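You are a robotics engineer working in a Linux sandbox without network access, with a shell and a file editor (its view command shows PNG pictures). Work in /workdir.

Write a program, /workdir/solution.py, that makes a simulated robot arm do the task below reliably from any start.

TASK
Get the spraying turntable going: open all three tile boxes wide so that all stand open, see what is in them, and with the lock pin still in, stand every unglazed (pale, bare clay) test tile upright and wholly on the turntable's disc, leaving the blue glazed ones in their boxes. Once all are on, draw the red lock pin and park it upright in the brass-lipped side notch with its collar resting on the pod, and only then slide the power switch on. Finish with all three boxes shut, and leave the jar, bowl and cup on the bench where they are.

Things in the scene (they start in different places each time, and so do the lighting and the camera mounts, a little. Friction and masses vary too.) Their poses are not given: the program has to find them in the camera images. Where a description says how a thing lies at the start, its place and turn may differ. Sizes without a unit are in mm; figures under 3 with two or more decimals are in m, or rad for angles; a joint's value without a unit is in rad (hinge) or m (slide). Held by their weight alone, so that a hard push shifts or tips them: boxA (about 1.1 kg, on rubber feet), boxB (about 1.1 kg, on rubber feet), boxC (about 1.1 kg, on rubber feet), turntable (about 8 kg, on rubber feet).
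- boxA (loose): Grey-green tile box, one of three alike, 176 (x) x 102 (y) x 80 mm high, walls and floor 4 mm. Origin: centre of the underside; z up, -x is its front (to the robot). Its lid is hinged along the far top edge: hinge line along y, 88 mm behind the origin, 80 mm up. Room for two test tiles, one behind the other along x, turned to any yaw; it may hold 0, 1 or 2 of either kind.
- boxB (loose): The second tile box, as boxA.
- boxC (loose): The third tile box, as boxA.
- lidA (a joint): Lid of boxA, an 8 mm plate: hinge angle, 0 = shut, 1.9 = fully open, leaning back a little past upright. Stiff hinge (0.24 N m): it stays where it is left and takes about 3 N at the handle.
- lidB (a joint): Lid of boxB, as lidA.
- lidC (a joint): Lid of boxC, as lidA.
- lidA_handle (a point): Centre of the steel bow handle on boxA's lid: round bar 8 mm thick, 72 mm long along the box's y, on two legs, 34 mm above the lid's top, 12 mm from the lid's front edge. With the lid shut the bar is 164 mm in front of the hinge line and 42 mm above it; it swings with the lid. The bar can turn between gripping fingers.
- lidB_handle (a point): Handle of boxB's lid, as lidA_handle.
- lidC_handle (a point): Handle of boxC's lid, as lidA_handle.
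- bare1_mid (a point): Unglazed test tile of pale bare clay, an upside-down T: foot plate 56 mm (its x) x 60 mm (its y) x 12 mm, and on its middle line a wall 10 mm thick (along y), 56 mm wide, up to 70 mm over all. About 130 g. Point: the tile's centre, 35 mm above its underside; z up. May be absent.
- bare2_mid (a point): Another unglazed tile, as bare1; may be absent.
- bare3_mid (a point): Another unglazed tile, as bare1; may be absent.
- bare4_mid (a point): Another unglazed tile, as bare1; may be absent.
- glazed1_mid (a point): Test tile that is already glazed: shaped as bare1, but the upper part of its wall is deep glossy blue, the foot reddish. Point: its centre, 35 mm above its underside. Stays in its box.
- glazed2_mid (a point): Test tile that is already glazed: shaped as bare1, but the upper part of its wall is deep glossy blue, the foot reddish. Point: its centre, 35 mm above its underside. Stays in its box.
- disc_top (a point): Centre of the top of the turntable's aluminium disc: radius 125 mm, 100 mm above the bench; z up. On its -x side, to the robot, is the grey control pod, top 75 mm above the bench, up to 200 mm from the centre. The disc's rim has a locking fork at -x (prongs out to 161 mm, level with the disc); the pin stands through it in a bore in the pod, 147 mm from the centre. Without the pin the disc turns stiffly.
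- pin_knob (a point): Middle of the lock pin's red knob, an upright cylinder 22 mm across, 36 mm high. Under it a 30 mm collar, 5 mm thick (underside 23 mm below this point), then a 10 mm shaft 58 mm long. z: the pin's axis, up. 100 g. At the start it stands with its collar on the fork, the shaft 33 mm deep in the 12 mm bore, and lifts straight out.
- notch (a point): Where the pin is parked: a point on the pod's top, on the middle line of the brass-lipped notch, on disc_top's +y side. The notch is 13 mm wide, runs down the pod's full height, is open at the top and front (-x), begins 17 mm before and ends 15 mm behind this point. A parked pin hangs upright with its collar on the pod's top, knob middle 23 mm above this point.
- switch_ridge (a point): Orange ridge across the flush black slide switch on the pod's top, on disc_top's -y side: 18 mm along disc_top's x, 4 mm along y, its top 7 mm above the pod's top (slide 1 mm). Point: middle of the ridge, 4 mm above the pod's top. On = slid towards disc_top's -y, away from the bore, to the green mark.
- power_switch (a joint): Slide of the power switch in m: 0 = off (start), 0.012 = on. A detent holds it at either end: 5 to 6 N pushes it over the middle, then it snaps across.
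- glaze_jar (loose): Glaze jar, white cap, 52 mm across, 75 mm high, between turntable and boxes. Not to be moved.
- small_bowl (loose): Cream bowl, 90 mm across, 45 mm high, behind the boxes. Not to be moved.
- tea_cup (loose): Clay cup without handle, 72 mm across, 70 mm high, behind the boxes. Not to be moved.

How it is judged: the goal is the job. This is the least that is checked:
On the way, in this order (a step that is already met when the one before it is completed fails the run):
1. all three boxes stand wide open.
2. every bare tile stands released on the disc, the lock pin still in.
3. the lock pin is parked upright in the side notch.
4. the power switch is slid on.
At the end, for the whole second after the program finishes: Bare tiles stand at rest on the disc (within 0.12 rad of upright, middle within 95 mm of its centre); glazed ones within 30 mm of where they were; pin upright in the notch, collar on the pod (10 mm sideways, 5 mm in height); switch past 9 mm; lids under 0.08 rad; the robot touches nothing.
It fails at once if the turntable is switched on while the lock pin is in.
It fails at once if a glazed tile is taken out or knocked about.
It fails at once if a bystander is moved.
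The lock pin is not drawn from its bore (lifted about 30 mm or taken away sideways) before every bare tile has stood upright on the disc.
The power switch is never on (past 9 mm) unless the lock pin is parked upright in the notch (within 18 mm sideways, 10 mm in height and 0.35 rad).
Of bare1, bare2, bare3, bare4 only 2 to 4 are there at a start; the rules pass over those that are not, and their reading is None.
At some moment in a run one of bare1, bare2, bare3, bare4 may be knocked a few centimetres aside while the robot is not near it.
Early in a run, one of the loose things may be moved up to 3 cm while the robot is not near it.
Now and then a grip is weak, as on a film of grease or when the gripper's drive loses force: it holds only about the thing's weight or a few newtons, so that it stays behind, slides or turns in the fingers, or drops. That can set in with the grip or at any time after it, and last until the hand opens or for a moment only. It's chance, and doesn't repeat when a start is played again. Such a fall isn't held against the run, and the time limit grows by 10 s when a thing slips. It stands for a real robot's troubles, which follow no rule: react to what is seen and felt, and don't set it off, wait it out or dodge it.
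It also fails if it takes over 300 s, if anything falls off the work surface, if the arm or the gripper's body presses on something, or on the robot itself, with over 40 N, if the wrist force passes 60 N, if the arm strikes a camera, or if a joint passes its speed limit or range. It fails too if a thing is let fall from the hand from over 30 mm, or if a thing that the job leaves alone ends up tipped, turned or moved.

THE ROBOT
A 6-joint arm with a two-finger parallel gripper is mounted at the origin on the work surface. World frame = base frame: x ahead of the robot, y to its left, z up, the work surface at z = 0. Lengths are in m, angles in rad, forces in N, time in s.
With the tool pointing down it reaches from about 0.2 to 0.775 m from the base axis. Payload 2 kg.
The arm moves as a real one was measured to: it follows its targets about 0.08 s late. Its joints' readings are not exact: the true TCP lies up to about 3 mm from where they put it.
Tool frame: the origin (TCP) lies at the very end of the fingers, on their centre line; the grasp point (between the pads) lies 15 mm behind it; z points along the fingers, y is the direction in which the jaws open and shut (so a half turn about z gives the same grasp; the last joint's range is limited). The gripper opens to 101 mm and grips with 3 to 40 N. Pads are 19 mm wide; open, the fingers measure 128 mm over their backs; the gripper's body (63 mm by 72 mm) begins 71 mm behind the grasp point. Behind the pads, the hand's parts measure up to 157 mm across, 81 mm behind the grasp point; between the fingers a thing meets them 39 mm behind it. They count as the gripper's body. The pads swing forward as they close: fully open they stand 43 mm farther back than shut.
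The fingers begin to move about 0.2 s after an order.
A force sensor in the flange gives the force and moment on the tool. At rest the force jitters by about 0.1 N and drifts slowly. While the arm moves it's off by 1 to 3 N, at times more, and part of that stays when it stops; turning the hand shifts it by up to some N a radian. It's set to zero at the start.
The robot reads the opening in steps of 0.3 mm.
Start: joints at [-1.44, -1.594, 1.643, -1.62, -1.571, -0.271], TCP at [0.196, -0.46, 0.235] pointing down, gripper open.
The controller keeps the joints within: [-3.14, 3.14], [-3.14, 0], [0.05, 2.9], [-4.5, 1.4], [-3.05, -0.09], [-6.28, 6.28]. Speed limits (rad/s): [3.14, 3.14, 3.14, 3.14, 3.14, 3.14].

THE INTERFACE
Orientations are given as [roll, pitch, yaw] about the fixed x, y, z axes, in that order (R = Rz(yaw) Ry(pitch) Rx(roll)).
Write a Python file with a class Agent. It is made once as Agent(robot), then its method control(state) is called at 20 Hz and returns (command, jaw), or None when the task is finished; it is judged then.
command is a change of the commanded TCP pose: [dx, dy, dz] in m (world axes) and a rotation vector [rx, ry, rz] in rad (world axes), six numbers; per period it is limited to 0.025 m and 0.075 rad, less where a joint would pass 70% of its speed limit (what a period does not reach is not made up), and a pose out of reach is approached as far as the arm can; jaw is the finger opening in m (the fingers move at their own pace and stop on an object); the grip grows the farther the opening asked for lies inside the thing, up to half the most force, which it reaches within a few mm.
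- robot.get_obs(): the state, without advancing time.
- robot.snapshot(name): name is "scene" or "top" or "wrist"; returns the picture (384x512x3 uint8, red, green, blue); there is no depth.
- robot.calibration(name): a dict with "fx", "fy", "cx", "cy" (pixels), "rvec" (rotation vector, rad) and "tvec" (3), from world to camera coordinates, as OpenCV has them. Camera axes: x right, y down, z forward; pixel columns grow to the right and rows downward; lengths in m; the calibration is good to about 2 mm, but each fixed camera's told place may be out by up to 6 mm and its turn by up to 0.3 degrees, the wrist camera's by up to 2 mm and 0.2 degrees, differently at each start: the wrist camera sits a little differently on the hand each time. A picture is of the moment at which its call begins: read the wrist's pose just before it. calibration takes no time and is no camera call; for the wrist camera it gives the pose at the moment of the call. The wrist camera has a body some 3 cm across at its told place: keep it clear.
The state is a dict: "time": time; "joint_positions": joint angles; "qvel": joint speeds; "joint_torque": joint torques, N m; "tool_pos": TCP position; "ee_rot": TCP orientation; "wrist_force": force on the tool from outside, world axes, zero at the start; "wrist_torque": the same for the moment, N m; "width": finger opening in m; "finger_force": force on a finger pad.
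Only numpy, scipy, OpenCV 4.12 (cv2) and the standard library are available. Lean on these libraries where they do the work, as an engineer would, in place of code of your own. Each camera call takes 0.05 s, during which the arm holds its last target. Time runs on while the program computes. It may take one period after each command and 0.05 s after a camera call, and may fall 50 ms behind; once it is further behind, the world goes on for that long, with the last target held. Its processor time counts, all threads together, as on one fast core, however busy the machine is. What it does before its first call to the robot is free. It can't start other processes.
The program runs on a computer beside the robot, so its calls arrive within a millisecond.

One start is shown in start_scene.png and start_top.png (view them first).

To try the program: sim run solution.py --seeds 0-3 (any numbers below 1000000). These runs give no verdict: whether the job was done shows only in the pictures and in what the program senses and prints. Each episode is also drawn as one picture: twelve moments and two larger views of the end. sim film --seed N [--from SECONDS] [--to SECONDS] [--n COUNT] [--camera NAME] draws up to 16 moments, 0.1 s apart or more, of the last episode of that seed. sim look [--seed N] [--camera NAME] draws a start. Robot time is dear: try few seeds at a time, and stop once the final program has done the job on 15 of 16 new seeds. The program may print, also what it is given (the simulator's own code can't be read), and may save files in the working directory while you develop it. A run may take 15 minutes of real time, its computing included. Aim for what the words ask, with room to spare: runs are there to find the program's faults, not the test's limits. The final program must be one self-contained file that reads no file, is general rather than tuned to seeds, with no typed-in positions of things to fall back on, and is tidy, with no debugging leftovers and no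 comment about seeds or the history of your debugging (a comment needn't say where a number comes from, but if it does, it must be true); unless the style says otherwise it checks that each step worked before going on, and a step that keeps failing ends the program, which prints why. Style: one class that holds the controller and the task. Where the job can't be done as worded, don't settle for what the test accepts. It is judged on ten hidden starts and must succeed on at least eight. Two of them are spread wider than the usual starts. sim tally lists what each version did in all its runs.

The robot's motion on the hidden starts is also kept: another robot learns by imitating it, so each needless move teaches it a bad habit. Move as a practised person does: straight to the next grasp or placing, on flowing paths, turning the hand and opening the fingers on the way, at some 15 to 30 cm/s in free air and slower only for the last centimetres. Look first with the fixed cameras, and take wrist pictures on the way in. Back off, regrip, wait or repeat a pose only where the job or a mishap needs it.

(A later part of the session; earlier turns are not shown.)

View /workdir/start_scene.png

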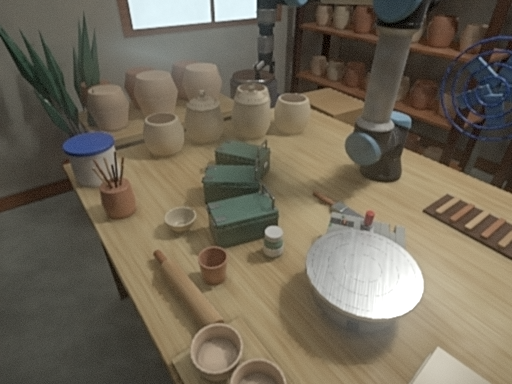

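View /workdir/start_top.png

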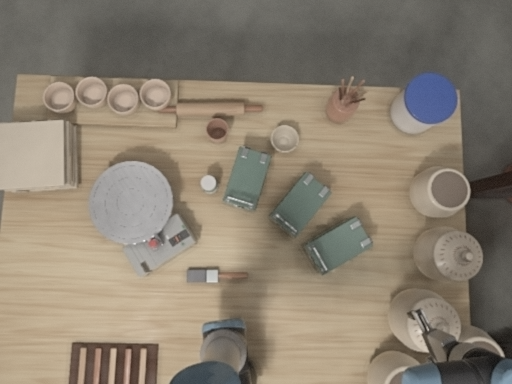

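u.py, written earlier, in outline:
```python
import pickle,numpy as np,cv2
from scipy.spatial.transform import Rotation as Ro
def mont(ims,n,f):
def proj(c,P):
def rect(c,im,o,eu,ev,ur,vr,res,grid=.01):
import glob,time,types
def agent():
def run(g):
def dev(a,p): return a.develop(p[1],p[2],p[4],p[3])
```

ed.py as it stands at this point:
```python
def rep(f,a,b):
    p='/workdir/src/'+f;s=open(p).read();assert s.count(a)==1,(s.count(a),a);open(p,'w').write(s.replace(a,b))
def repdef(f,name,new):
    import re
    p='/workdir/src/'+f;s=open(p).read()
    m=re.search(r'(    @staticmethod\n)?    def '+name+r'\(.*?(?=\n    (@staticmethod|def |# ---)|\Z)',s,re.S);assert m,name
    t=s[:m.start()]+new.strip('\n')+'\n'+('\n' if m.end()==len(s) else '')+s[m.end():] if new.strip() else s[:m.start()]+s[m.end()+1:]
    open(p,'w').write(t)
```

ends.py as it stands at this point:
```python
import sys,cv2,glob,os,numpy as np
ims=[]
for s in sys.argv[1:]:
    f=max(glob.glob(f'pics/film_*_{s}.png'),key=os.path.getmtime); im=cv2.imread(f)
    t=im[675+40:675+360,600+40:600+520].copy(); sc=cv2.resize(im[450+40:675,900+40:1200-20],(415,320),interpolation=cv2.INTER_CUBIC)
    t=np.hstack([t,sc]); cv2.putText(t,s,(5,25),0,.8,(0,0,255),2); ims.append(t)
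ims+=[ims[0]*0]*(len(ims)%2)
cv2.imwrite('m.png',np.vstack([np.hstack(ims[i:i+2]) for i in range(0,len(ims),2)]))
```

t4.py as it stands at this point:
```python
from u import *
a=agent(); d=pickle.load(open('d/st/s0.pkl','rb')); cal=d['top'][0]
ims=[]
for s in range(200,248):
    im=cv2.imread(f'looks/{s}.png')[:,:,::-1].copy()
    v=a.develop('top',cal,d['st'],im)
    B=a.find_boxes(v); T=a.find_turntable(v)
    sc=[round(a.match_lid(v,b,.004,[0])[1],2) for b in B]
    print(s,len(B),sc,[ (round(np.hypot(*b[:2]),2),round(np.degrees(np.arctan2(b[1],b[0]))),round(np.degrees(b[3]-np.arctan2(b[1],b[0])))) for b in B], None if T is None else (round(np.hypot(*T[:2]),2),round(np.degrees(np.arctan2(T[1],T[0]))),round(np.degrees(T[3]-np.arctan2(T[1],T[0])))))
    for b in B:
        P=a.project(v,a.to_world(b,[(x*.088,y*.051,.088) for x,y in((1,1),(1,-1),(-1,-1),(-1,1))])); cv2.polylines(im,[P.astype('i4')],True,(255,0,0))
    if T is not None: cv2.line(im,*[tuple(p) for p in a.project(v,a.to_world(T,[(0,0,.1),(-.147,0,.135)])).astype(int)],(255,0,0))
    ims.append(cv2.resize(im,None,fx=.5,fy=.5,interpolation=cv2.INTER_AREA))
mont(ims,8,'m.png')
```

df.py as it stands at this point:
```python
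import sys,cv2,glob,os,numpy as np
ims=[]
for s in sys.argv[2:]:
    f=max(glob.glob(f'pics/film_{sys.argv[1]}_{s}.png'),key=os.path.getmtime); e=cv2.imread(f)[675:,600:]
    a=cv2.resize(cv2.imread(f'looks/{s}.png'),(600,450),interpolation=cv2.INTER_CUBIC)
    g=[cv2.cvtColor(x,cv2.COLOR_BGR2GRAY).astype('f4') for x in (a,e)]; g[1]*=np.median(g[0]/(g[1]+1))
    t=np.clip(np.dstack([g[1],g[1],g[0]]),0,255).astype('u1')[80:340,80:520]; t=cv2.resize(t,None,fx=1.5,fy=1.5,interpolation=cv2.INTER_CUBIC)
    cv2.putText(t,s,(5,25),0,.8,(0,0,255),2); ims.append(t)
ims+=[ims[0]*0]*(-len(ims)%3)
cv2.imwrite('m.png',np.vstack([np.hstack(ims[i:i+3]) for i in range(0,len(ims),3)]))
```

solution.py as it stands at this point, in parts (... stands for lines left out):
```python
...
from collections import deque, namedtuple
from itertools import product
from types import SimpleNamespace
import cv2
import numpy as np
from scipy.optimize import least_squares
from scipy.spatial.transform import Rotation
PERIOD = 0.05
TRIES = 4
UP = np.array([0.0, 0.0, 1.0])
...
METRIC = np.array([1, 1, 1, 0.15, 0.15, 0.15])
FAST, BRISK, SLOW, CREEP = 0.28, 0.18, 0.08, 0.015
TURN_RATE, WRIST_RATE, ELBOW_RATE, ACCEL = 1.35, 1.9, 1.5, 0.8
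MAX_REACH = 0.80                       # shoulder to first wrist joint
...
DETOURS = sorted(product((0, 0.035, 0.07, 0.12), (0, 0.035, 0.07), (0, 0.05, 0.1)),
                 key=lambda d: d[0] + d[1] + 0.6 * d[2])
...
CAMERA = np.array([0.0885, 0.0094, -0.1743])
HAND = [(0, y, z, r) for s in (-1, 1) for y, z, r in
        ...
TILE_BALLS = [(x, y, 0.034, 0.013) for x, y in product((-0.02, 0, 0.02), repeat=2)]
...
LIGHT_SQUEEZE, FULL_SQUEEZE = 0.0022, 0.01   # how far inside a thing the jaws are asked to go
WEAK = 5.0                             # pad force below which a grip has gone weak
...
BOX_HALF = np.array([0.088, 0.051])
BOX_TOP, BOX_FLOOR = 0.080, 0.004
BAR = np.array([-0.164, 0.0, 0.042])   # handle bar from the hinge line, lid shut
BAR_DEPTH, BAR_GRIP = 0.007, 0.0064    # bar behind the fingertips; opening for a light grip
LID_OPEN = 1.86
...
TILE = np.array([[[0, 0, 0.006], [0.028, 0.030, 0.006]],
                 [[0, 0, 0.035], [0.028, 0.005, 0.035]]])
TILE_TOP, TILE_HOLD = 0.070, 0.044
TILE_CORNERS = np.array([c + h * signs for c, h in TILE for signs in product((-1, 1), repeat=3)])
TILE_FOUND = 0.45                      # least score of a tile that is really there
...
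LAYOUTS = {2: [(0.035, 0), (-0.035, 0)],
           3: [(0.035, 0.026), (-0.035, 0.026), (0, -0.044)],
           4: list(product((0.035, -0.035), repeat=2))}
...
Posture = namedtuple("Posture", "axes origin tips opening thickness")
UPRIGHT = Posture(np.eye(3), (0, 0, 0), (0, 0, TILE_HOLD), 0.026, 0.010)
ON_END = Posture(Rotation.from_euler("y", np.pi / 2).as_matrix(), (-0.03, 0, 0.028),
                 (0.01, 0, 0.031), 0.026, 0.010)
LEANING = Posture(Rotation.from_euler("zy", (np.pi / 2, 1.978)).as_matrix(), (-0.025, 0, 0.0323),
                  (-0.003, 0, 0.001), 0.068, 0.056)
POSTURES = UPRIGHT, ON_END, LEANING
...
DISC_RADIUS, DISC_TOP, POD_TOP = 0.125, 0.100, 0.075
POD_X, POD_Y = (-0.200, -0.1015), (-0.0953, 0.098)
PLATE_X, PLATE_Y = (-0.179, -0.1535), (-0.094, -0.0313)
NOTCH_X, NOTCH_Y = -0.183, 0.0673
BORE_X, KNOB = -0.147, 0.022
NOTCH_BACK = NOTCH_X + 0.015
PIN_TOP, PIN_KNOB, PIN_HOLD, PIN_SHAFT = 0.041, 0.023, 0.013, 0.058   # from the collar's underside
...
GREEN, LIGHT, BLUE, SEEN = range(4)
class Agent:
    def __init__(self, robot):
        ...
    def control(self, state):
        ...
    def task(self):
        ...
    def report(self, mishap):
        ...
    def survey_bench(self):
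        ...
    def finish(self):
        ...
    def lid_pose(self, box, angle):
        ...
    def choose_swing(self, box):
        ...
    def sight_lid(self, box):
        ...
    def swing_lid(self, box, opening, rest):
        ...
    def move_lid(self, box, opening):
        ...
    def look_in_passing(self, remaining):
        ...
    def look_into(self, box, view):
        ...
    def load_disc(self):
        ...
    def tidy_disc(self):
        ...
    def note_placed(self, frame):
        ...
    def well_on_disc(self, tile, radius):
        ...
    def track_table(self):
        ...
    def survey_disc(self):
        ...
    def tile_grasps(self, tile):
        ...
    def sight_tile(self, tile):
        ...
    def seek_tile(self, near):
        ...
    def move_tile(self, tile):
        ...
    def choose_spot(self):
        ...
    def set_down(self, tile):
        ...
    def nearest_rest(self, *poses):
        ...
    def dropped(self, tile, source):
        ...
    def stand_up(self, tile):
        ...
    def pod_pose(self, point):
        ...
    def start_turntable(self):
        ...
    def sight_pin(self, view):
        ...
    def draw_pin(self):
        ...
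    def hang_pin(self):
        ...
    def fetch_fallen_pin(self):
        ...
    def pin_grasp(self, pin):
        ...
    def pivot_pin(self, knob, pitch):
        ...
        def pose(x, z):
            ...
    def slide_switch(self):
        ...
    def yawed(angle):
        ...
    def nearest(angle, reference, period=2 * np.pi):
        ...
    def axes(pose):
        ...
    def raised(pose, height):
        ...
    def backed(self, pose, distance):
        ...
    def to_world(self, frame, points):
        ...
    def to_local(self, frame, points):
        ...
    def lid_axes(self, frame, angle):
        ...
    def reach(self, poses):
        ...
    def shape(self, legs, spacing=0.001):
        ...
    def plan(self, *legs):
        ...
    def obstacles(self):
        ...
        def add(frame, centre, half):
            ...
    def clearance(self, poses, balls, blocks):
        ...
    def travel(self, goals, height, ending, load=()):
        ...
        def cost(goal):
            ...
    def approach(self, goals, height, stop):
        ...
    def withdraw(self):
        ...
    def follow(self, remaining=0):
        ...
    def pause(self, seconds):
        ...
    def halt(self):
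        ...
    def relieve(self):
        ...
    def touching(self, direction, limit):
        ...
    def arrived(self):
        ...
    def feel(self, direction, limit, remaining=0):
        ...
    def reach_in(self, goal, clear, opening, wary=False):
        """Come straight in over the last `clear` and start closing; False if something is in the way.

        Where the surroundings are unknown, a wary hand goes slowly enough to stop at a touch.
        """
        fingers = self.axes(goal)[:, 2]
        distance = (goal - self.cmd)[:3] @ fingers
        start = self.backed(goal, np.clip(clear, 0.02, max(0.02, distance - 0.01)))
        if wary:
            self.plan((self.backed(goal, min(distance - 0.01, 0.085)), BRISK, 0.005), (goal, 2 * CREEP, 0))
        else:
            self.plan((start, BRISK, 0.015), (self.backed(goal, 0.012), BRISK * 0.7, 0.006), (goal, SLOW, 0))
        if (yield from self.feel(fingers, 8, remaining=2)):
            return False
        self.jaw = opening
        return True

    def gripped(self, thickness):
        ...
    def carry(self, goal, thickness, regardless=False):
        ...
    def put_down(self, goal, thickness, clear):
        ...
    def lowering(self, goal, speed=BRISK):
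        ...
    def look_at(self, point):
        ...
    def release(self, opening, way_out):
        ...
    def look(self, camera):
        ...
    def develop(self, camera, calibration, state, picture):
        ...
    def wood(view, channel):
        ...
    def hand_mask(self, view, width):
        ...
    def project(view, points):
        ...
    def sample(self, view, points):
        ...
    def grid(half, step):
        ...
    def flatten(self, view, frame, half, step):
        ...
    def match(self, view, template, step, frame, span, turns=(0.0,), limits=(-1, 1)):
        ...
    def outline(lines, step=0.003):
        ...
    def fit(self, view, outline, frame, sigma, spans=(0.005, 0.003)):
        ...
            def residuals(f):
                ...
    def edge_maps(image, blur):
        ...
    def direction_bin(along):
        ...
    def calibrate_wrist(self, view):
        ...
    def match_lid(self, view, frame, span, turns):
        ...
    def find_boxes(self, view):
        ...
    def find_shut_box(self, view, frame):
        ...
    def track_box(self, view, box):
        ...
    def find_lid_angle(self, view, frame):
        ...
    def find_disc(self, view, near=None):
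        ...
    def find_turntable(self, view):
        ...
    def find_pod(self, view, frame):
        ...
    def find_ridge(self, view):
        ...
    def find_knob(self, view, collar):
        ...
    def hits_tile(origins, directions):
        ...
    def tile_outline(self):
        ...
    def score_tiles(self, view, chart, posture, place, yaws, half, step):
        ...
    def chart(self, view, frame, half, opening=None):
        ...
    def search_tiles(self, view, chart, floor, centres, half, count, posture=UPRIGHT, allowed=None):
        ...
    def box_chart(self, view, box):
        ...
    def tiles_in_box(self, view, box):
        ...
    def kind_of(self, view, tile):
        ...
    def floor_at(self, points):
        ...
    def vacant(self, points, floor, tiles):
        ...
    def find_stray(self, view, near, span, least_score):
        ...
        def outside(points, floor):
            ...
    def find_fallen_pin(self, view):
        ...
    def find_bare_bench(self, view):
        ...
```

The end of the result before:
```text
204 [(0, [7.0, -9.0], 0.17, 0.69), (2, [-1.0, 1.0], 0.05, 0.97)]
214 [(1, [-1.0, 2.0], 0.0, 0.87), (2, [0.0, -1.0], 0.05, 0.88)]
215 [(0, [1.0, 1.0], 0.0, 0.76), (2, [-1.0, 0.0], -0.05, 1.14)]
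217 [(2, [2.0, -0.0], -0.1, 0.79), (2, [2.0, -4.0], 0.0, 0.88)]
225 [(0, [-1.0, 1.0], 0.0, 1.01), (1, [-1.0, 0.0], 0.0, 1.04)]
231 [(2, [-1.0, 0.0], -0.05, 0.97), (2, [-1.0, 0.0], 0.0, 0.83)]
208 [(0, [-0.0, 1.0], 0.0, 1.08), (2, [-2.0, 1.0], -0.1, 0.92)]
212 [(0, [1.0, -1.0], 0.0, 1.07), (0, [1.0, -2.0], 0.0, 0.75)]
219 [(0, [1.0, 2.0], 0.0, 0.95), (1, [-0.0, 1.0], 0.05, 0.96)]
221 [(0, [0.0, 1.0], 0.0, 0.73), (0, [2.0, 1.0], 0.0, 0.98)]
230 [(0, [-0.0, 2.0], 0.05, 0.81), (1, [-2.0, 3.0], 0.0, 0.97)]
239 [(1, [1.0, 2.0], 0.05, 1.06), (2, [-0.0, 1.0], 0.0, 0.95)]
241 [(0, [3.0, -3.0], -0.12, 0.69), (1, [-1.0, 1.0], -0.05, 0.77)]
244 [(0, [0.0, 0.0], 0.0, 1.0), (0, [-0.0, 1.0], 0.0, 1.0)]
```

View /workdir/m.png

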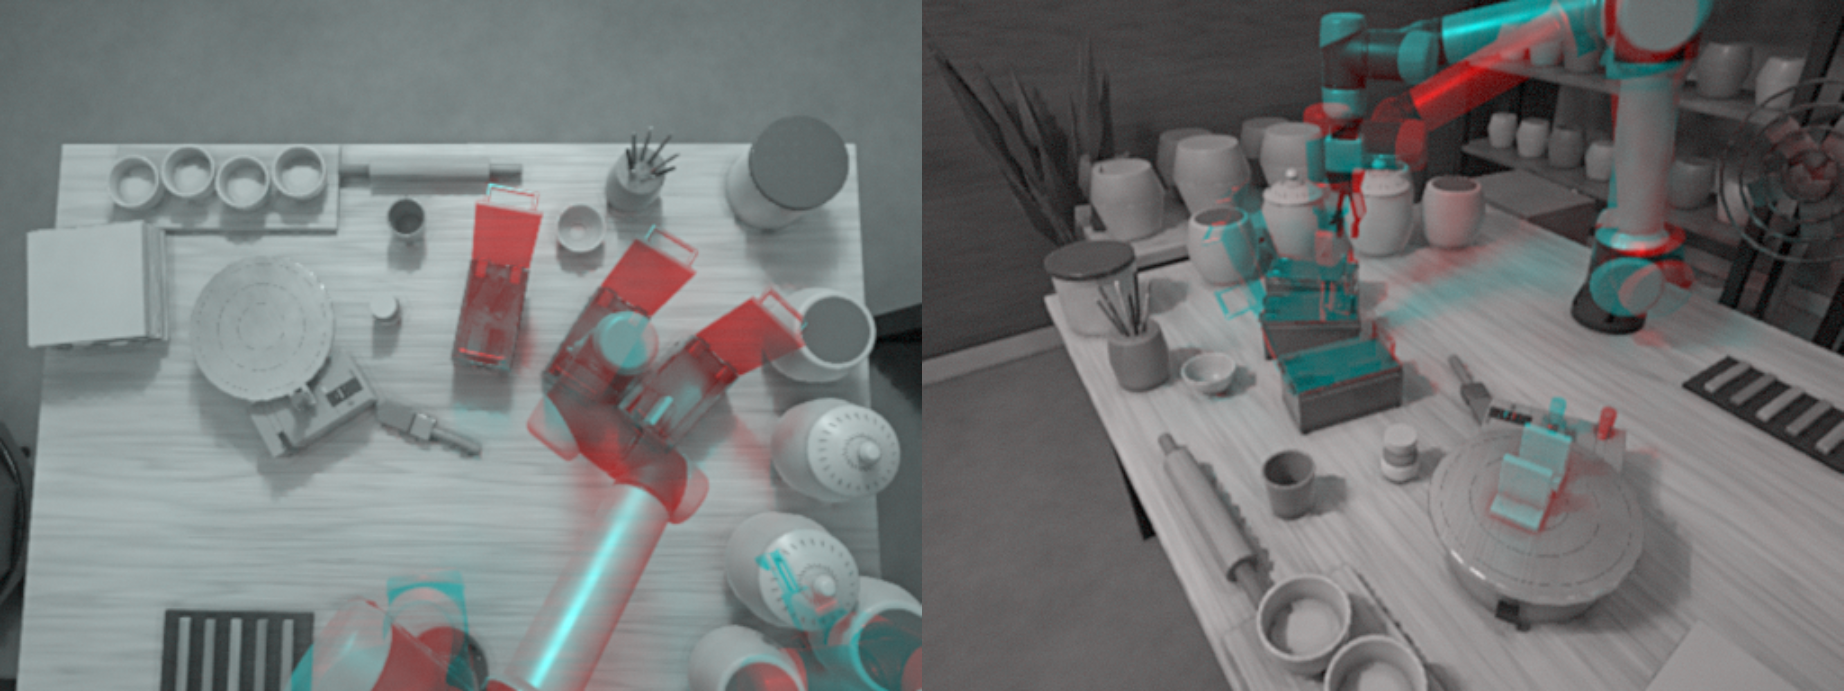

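```bash
cd /workdir && cat > t12.py <<'E'
from u import *
from types import SimpleNamespace as NS
a=agent(); ims=[]
for s in (204,241):
    log,pics,ev=pickle.load(open(f'd/run{s}.pkl','rb'))
    B=pics[-1][5]['boxes'][0][0]
    for i,p in enumerate(pics):
        if p[1]=='wrist' and p[0] in('look_in_passing','sight_tile','sight_lid') and p[4]['time']>4:
            a.camera_shift=p[5]['cam']; v=dev(a,p)
            if np.linalg.norm(v.eye[:2]-B[:2])<.17:
                T=run(a.tiles_in_box(v,NS(frame=B.copy())))
                print(s,p[0],round(p[4]['time'],1),[(t.kind,(a.to_local(B,t.frame[:3])[:2]*1e3).round().tolist(),round(float(a.nearest(t.frame[3]-B[3],0,np.pi)),2),round(float(t.score),2)) for t in T])
                if T: ims.append(rect(p[2],p[3],a.to_world(B,(0,0,.06)),a.yawed(B[3])[:,0],a.yawed(B[3])[:,1],(-.12,.12),(-.08,.08),.0004,0))
mont(ims,3,'m.png')
E
python t12.py
```

View /workdir/m.png

```text
204 look_in_passing 5.9 [('bare', [-41.0, 2.0], 0.87, 1.02), ('glazed', [44.0, 3.0], -0.12, 1.01)]
204 sight_lid 6.7 [('bare', [-40.0, 2.0], 0.87, 1.08), ('glazed', [43.0, 3.0], -0.07, 0.9)]
204 look_in_passing 11.0 []
204 sight_tile 16.9 [('glazed', [43.0, 1.0], -0.12, 1.08), (None, [-41.0, 4.0], 0.82, 0.54)]
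204 sight_tile 30.9 [('glazed', [57.0, -2.0], 0.0, 1.1), ('bare', [-13.0, -2.0], 1.0, 0.88)]
241 look_in_passing 5.7 [('bare', [-43.0, -3.0], -0.12, 1.0), ('glazed', [42.0, -0.0], 0.52, 0.99)]
241 sight_lid 6.6 [(None, [-43.0, 0.0], -0.17, 0.59)]
241 sight_tile 24.2 [('bare', [-19.0, 15.0], -0.12, 1.0), ('glazed', [47.0, 3.0], 0.4, 0.89)]
```

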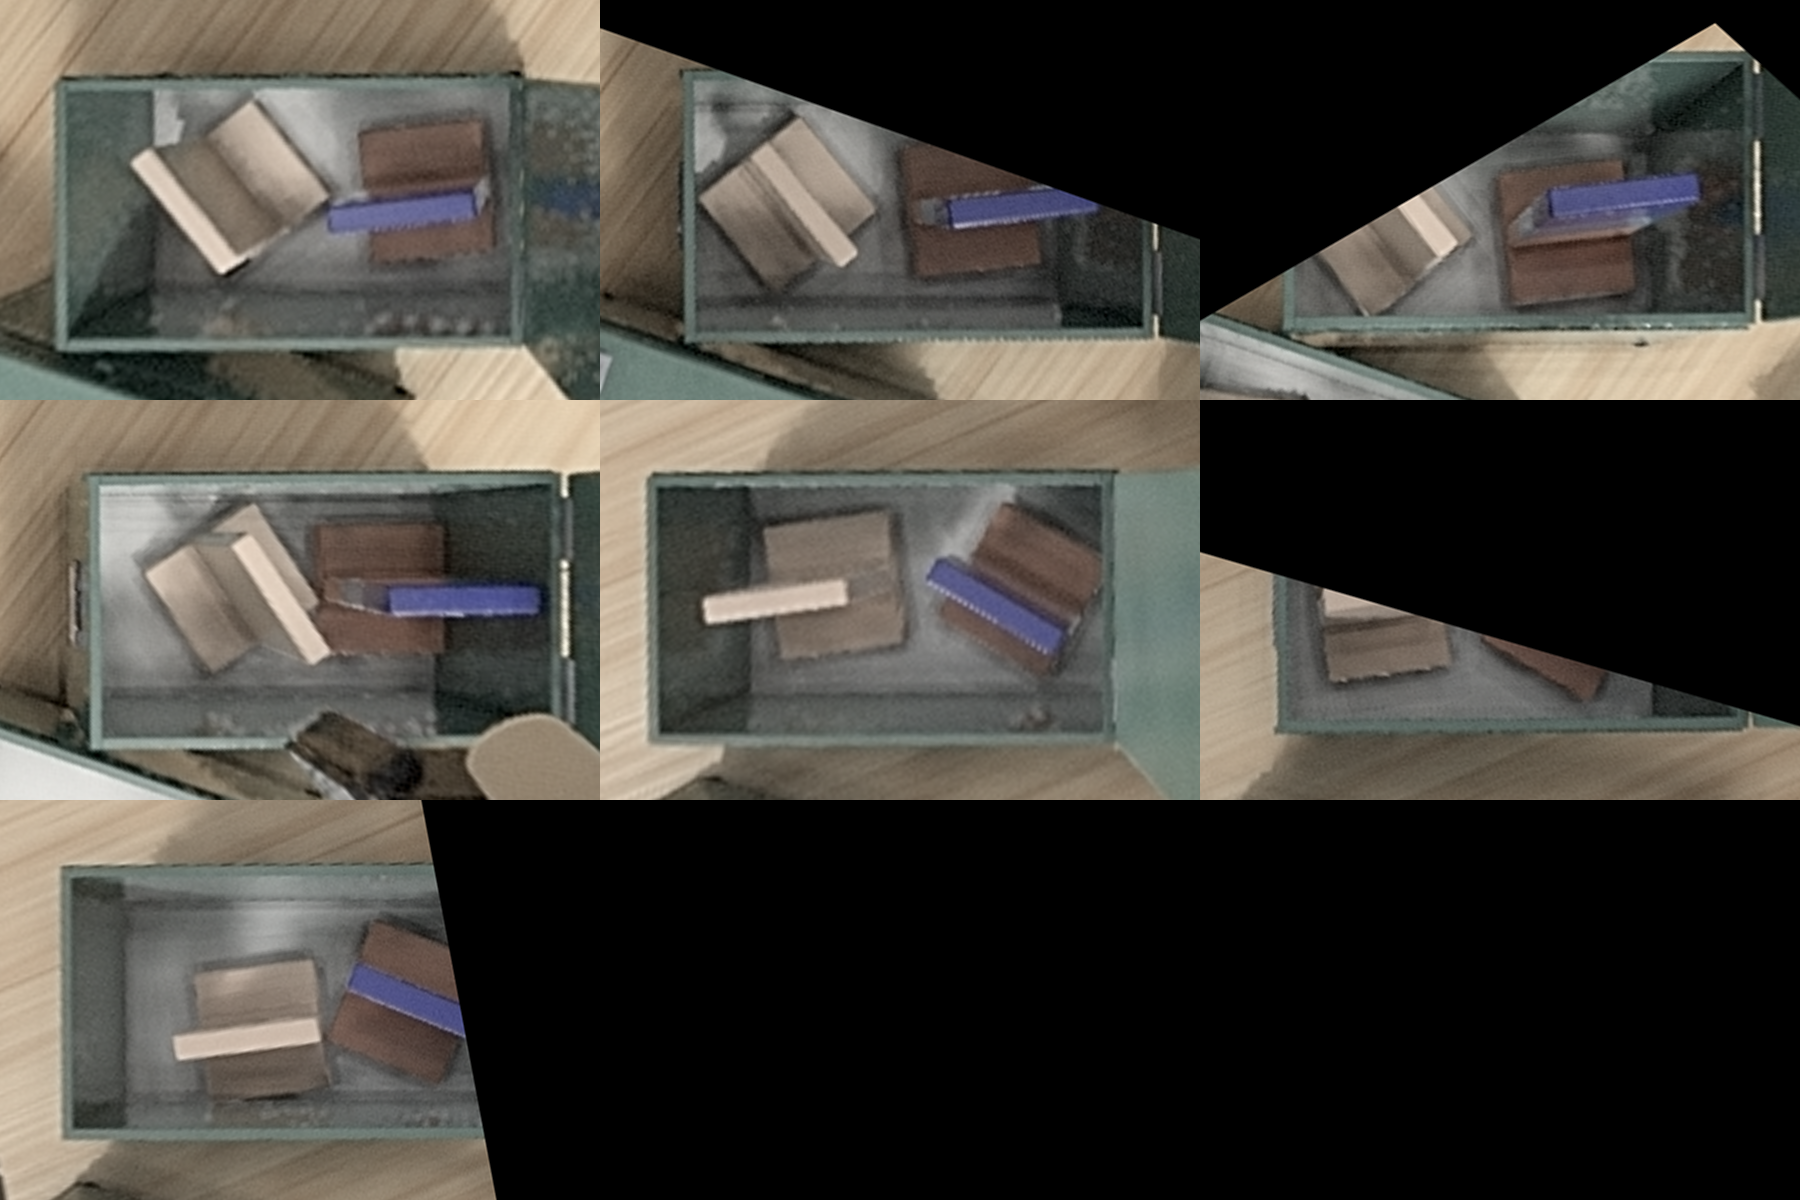

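```bash
cd /workdir && cat src/*.py | sed -e :a -e '/^\n*$/{$d;N;ba' -e '}' > solution.py; awk 'length>110{print FNR": "$0}' solution.py; python - <<'E'
import ast,re
s=open('/workdir/solution.py').read(); t=ast.parse(s)
names=[n.id for st in t.body if isinstance(st,ast.Assign) for x in st.targets for n in ast.walk(x) if isinstance(n,ast.Name)]
names+=[f.name for c in t.body if isinstance(c,ast.ClassDef) for f in c.body if isinstance(f,ast.FunctionDef)]
print('unused',[n for n in names if len(re.findall(r'\b'+n+r'\b',s))<2])
for c in t.body:
    if isinstance(c,ast.ClassDef):
        for f in c.body:
            st={n.id for n in ast.walk(f) if isinstance(n,ast.Name) and isinstance(n.ctx,ast.Store)}|{a.arg for a in f.args.args}
            ld={n.id for n in ast.walk(f) if isinstance(n,ast.Name) and isinstance(n.ctx,ast.Load)}
            if st-ld-{'_','self'}: print(f.name,st-ld)
E
sed -n 22,75p solution.py; sed -n '/def load_disc/,/def choose_spot/p' solution.py
```

```text
266:         self.approach([np.r_[self.to_world(last.frame, (-0.02, 0, 0.15)), self.cmd[3] - 0.5, 0, 0]], 0.1, 0.05)
292:         self.placed.append(SimpleNamespace(frame=frame, posture=UPRIGHT, box=None, astray=False, watched=True))
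333:                 allowed=lambda points: self.vacant(points, DISC_TOP, [t for t in self.placed if not t.astray]))
449:         bench = np.c_[self.bare_bench[:, :2], np.tile([TILE_HOLD, self.cmd[3], 0, 0], (len(self.bare_bench), 1))]
1234:         scores = np.sqrt(edges[:, :2 * len(bar)].mean(1) * edges[:, 2 * len(bar):].mean(1)) * (0.5 + 0.5 * green)
unused ['__init__']
UP = np.array([0.0, 0.0, 1.0])

# Motion. METRIC turns a change of hand pose into a path length.
METRIC = np.array([1, 1, 1, 0.15, 0.15, 0.15])
FAST, BRISK, SLOW, CREEP = 0.28, 0.18, 0.08, 0.015
TURN_RATE, WRIST_RATE, ELBOW_RATE, ACCEL = 1.35, 1.9, 1.5, 0.8
MAX_REACH = 0.80                       # shoulder to first wrist joint
# Ways across, shortest first: extra height on leaving, on arriving, and bulge towards the base.
DETOURS = sorted(product((0, 0.035, 0.07, 0.12), (0, 0.035, 0.07), (0, 0.05, 0.1)),
                 key=lambda d: d[0] + d[1] + 0.6 * d[2])

# The hand and a held tile as balls (x, y, z, radius) in the tool frame.
CAMERA = np.array([0.0885, 0.0094, -0.1743])
HAND = [(0, y, z, r) for s in (-1, 1) for y, z, r in
        ((s * 0.018, -0.01, 0.011), (s * 0.024, -0.055, 0.018))]
HAND += [(0, 0, -0.12, 0.042), (0, 0, -0.17, 0.045), (0, 0, -0.22, 0.05), (*CAMERA, 0.026)]
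TILE_BALLS = [(x, y, 0.034, 0.013) for x, y in product((-0.02, 0, 0.02), repeat=2)]
SQUEEZE = 0.01                         # how far inside a thing the jaws are asked to go
WEAK = 5.0                             # pad force below which a grip has gone weak

# Boxes and lids.
BOX_HALF = np.array([0.088, 0.051])
BOX_TOP, BOX_FLOOR = 0.080, 0.004
BAR = np.array([-0.164, 0.0, 0.042])   # handle bar from the hinge line, lid shut
BAR_DEPTH, BAR_GRIP = 0.007, 0.0064    # bar behind the fingertips; opening for a light grip
LID_OPEN = 1.86

# Tiles: foot and wall as (centre, half sizes) from the middle of the underside.
TILE = np.array([[[0, 0, 0.006], [0.028, 0.030, 0.006]],
                 [[0, 0, 0.035], [0.028, 0.005, 0.035]]])
TILE_TOP, TILE_HOLD = 0.070, 0.044
TILE_CORNERS = np.array([c + h * signs for c, h in TILE for signs in product((-1, 1), repeat=3)])
TILE_FOUND = 0.45                      # least score of a tile that is really there
# Places on the disc for two, three and four tiles: close round the centre, 10 mm between feet.
LAYOUTS = {2: [(0.035, 0), (-0.035, 0)],
           3: [(0.035, 0.026), (-0.035, 0.026), (0, -0.044)],
           4: list(product((0.035, -0.035), repeat=2))}

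# The ways a tile can rest: its axes and origin in its frame (a fallen tile's top points along
# +x), and the grasp from above: fingertips' place, opening and the thickness held.
Posture = namedtuple("Posture", "axes origin tips opening thickness")
UPRIGHT = Posture(np.eye(3), (0, 0, 0), (0, 0, TILE_HOLD), 0.026, 0.010)
ON_END = Posture(Rotation.from_euler("y", np.pi / 2).as_matrix(), (-0.03, 0, 0.028),
                 (0.01, 0, 0.031), 0.026, 0.010)
LEANING = Posture(Rotation.from_euler("zy", (np.pi / 2, 1.978)).as_matrix(), (-0.025, 0, 0.0323),
                  (-0.003, 0, 0.001), 0.068, 0.056)
POSTURES = UPRIGHT, ON_END, LEANING

# Turntable. The pod's width, switch plate and notch are measured from wrist pictures.
DISC_RADIUS, DISC_TOP, POD_TOP = 0.125, 0.100, 0.075
POD_X, POD_Y = (-0.200, -0.1015), (-0.0953, 0.098)
PLATE_X, PLATE_Y = (-0.179, -0.1535), (-0.094, -0.0313)
NOTCH_X, NOTCH_Y = -0.183, 0.0673
BORE_X, KNOB = -0.147, 0.022
    def load_disc(self):
        last = self.boxes[-1]
        self.approach([np.r_[self.to_world(last.frame, (-0.02, 0, 0.15)), self.cmd[3] - 0.5, 0, 0]], 0.1, 0.05)
        yield from self.follow(self.left_at)
        yield from self.look_in_passing(0)
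        self.top_shift = np.median([box.first_seen[:3] - box.frame[:3] for box in self.boxes], axis=0)
        for box in reversed(self.boxes):
            if box.tiles is None:
                yield from self.look_into(box, (yield from self.look_at(box.frame)))
            if box.tiles is None:
                raise RuntimeError("cannot see into a box")
            while box.tiles:
                box.tiles.sort(key=lambda t: abs(self.nearest(t.frame[3] - self.cmd[3], -0.5, np.pi) + 0.5))
                yield from self.move_tile(box.tiles.pop(0))
                yield from self.tidy_disc()
        if len(self.placed) < 2:
            raise RuntimeError("fewer than two bare tiles were found")

    def tidy_disc(self):
        """Stand again the tiles that are no longer well on the disc."""
        for tile in [tile for tile in self.placed if tile.astray]:
            self.report("a tile is no longer well on the disc")
            self.placed = [other for other in self.placed if other is not tile]
            yield from self.move_tile(tile)
            # If it stands where the scene camera missed it, that camera's word is not taken again.
            self.placed[-1].watched = np.linalg.norm((self.placed[-1].frame - tile.frame)[:2]) > 0.008

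    def note_placed(self, frame):
        self.placed.append(SimpleNamespace(frame=frame, posture=UPRIGHT, box=None, astray=False, watched=True))

    def well_on_disc(self, tile, radius):
        return (tile.posture is UPRIGHT and tile.frame[2] == DISC_TOP
                and np.linalg.norm(tile.frame[:2] - self.table[:2]) < radius)

    def track_table(self):
        """Follow the turntable, and all that is on it, with the top camera."""
        centre = self.find_disc(self.look("top"), self.table)
        if centre is None:
            return
        shift = np.r_[centre - self.table[:2], 0]
        self.table = self.table + np.r_[shift, 0]
        if self.pin is not None:
            self.pin = self.pin + shift
        for tile in self.placed:
            tile.frame[:3] += shift

    def survey_disc(self):
        """Check with the scene camera that the tiles stand where they were put; mark those astray.

        The first tile that is clearly seen gives that camera's error.
        """
        watched = [tile for tile in self.placed if tile.watched]
        if not watched:
            return
        view = self.look("scene")
        if self.scene_shift is not None:
            view.eye -= self.scene_shift
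        chart = self.chart(view, np.r_[self.table[:2], DISC_TOP + 0.03, 0], (0.2, 0.2))
        half = (0.024, 0.024) if self.scene_shift is None else (0.008, 0.008)
        for tile in watched:
            scores = self.score_tiles(view, chart, UPRIGHT, self.to_local(chart.frame, tile.frame[:3]),
                                      [tile.frame[3]], half, 0.002)
            tile.astray = scores.max() < 0.52
            if self.scene_shift is None and scores.max() > 0.62:
                self.scene_shift = np.r_[[g.flat[scores.argmax()] for g in self.grid(half, 0.002)], 0]
        yield
        for tile in [tile for tile in watched if tile.astray]:
            seen = yield from self.search_tiles(
                view, chart, DISC_TOP, list(product((-0.06, 0.06), repeat=2)), (0.06, 0.06), 1,
                allowed=lambda points: self.vacant(points, DISC_TOP, [t for t in self.placed if not t.astray]))
            if seen and seen[0].score > 0.65:
                tile.frame = seen[0].frame
                tile.astray = not self.well_on_disc(tile, 0.076)

    def tile_grasps(self, tile):
        """Hand poses that hold a tile: either way round if it stands, else camera to its top."""
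        azimuth = np.arctan2(tile.frame[1], tile.frame[0])
        turns = (0, np.pi) if tile.posture is UPRIGHT else (0,)
        return [np.r_[self.to_world(tile.frame, tile.posture.tips),
                      self.nearest(tile.frame[3] + turn, azimuth - 0.9 * np.pi), 0, 0] for turn in turns]

    def sight_tile(self, tile):
        """The tile as the wrist camera now sees it, or None."""
        view = self.look("wrist")
        if tile.box is None or tile.posture is not UPRIGHT:
            return (yield from self.find_stray(view, tile.frame, 0.045, 0.55))
        seen = [t for t in (yield from self.tiles_in_box(view, tile.box)) if t.kind == "bare"]
        seen.sort(key=lambda t: np.linalg.norm(t.frame[:2] - tile.frame[:2]))
        if len(seen) > len(tile.box.tiles or []) and seen[-1].score > 0.6:
            tile.box.tiles = seen[1:]
        return seen[0] if seen else None

    def seek_tile(self, near):
        """Search round a point for a tile that has gone astray."""
        for shift in ((0, 0), (-0.09, 0), (0, 0.1), (0, -0.1), (0.09, 0)):
            point = near[:2] + shift
            tile = yield from self.find_stray((yield from self.look_at(point)), point, 0.1, 0.67)
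            if tile is not None:
                return tile
        raise RuntimeError("a tile that went astray cannot be found")

    def move_tile(self, tile):
        """Bring a tile to the disc from wherever and however it is."""
        for _ in range(2 * TRIES):
            grasp = self.approach(self.tile_grasps(tile), 0.15 if tile.frame[2] < POD_TOP else 0.1, 0.07)
            yield from self.follow(self.left_at)
            self.jaw = tile.posture.opening
            yield from self.follow(2 if tile.box is None else self.entered_at)
            expected, tile = tile, (yield from self.sight_tile(tile))
            if tile is None:
                self.report("a tile is not where it was expected")
                tile = yield from self.seek_tile(expected.frame)
                continue
            if self.well_on_disc(tile, 0.072):
                self.note_placed(tile.frame)
                return
            if tile.posture is not expected.posture:
                continue
            grasps = self.tile_grasps(tile)
            grasp[:4] = *grasps[0][:3], self.nearest(grasps[0][3], grasp[3], 2 * np.pi / len(grasps))
            if self.clearance([grasp], HAND[-1:], self.obstacles())[0] < -0.005:
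                raise RuntimeError("there is no room for the hand at a tile")
            doubtful = tile.posture is not UPRIGHT or tile.box is None and tile.score < 0.75
            held = yield from self.reach_in(grasp, 0.05, tile.posture.thickness - SQUEEZE, doubtful)
            if held and tile.box is not None:
                yield from self.follow()
                if self.scene_shift is None:
                    self.track_table()
                yield from self.survey_disc()
            held = held and (yield from self.gripped(tile.posture.thickness))
            if not held:
                self.report("no firm hold on a tile")
                yield from self.release(tile.posture.opening, 0.06)
                continue
            self.way_out = max(0.04, 0.124 - tile.frame[2])
            tile = yield from (self.set_down(tile) if tile.posture is UPRIGHT else self.stand_up(tile))
            if tile is None:
                return
        raise RuntimeError("a tile cannot be brought to the disc")

    def choose_spot(self):
```

```bash
cd /workdir && python - <<'E'
from ed import *
rep('c_tiles.py','''        self.approach([np.r_[self.to_world(last.frame, (-0.02, 0, 0.15)), self.cmd[3] - 0.5, 0, 0]], 0.1, 0.05)
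''','''        over_box = np.r_[self.to_world(last.frame, (-0.02, 0, 0.15)), self.cmd[3] - 0.5, 0, 0]
        self.approach([over_box], 0.1, 0.05)
''')
rep('c_tiles.py','''    def load_disc(self):
''','''    def load_disc(self):
        """Look into the last box on the way down to it, then bring every bare tile to the disc."""
''')
rep('c_tiles.py','''        self.placed.append(SimpleNamespace(frame=frame, posture=UPRIGHT, box=None, astray=False, watched=True))
''','''        self.placed.append(SimpleNamespace(frame=frame, posture=UPRIGHT, box=None,
                                           astray=False, watched=True))
''')
rep('c_tiles.py','''            seen = yield from self.search_tiles(
                view, chart, DISC_TOP, list(product((-0.06, 0.06), repeat=2)), (0.06, 0.06), 1,
                allowed=lambda points: self.vacant(points, DISC_TOP, [t for t in self.placed if not t.astray]))
''','''            others = [other for other in self.placed if not other.astray]
            seen = yield from self.search_tiles(
                view, chart, DISC_TOP, list(product((-0.06, 0.06), repeat=2)), (0.06, 0.06), 1,
                allowed=lambda points: self.vacant(points, DISC_TOP, others))
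''')
rep('c_tiles.py','''        bench = np.c_[self.bare_bench[:, :2], np.tile([TILE_HOLD, self.cmd[3], 0, 0], (len(self.bare_bench), 1))]
''','''        bench = np.array([(x, y, TILE_HOLD, self.cmd[3], 0, 0) for x, y, _ in self.bare_bench])
''')
rep('f_vision.py','''        scores = np.sqrt(edges[:, :2 * len(bar)].mean(1) * edges[:, 2 * len(bar):].mean(1)) * (0.5 + 0.5 * green)
''','''        on_bar, on_rim = (part.mean(1) for part in np.split(edges, [2 * len(bar)], axis=1))
        scores = np.sqrt(on_bar * on_rim) * (0.5 + 0.5 * green)
''')
rep('e_motion.py','''        start = self.backed(goal, np.clip(clear, 0.02, max(0.02, distance - 0.01)))
        if wary:
            self.plan((self.backed(goal, min(distance - 0.01, 0.085)), BRISK, 0.005), (goal, 2 * CREEP, 0))
        else:
''','''        if wary:
            self.plan((self.backed(goal, min(distance - 0.01, 0.085)), BRISK, 0.005), (goal, 2 * CREEP, 0))
        else:
            start = self.backed(goal, np.clip(clear, 0.02, max(0.02, distance - 0.01)))
''')
E
cat src/*.py | sed -e :a -e '/^\n*$/{$d;N;ba' -e '}' > solution.py; awk 'length>110' solution.py | wc -l
python - <<'E'
from u import *
a=agent(); d=pickle.load(open('d/st/s0.pkl','rb')); cal=d['top'][0]
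print(sorted(len(a.find_bare_bench(a.develop('top',cal,d['st'],cv2.imread(f'looks/{s}.png')[:,:,::-1].copy()))) for s in range(200,248))[:8])
E
sim run solution.py --seeds 1000-1007 | sed 's/peaks (forces smoothed over 0.04 s; joint_speed as a share of its limit)//'; python ends.py 1000 1001 1002 1003 1004 1005 1006 1007; sim tally | tail -2
```

View /workdir/m.png

```text
0
[603, 616, 620, 671, 676, 723, 725, 727]
seed 1000: ran (58.9 s, 0.1 s of it while the program computed)
  : {'wrist_N': 21.1, 'joint_speed': 0.48}
seed 1001: ran (71.49 s, 0.09 s of it while the program computed)
  : {'wrist_N': 21.37, 'joint_speed': 0.57}
seed 1002: ran (61.64 s, 0.09 s of it while the program computed)
  : {'wrist_N': 16.88, 'joint_speed': 0.56}
  printed:
    48.5 s: a lid is not where it was expected
    49.5 s: a lid is not where it was expected
    54.3 s: a tile is no longer well on the disc
seed 1003: ran (61.58 s, 0.08 s of it while the program computed)
  : {'wrist_N': 21.83, 'joint_speed': 0.55}
seed 1004: ran (68.91 s, 0.06 s of it while the program computed)
  : {'wrist_N': 19.12, 'joint_speed': 0.59}
seed 1005: ran (73.03 s, 0.08 s of it while the program computed)
  : {'wrist_N': 22.44, 'joint_speed': 0.54}
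  printed:
    41.3 s: dropped a tile
seed 1006: ran (65.88 s, 0.07 s of it while the program computed)
  : {'wrist_N': 18.99, 'joint_speed': 0.5}
seed 1007: ran (57.48 s, 0.08 s of it while the program computed)
  : {'wrist_N': 20.79, 'joint_speed': 0.55}
  printed:
    50.4 s: a tile is no longer well on the disc
seed 1000 drawn, picture: /workdir/pics/film_75_1000.png
seed 1001 drawn, picture: /workdir/pics/film_75_1001.png
seed 1002 drawn, picture: /workdir/pics/film_75_1002.png
seed 1003 drawn, picture: /workdir/pics/film_75_1003.png
seed 1004 drawn, picture: /workdir/pics/film_75_1004.png
seed 1005 drawn, picture: /workdir/pics/film_75_1005.png
seed 1006 drawn, picture: /workdir/pics/film_75_1006.png
seed 1007 drawn, picture: /workdir/pics/film_75_1007.png
8 run
version 17, dev.py: 8 runs, on seeds 208,212,219,221,230,239,241,244; peak wrist force 23 N, highest fall 1 mm, largest shift of a thing to be left alone 5 mm
version 18, solution.py as it stands: 8 runs, on seeds 1000-1007; peak wrist force 22 N, highest fall 1 mm, largest shift of a thing to be left alone 0 mm
```

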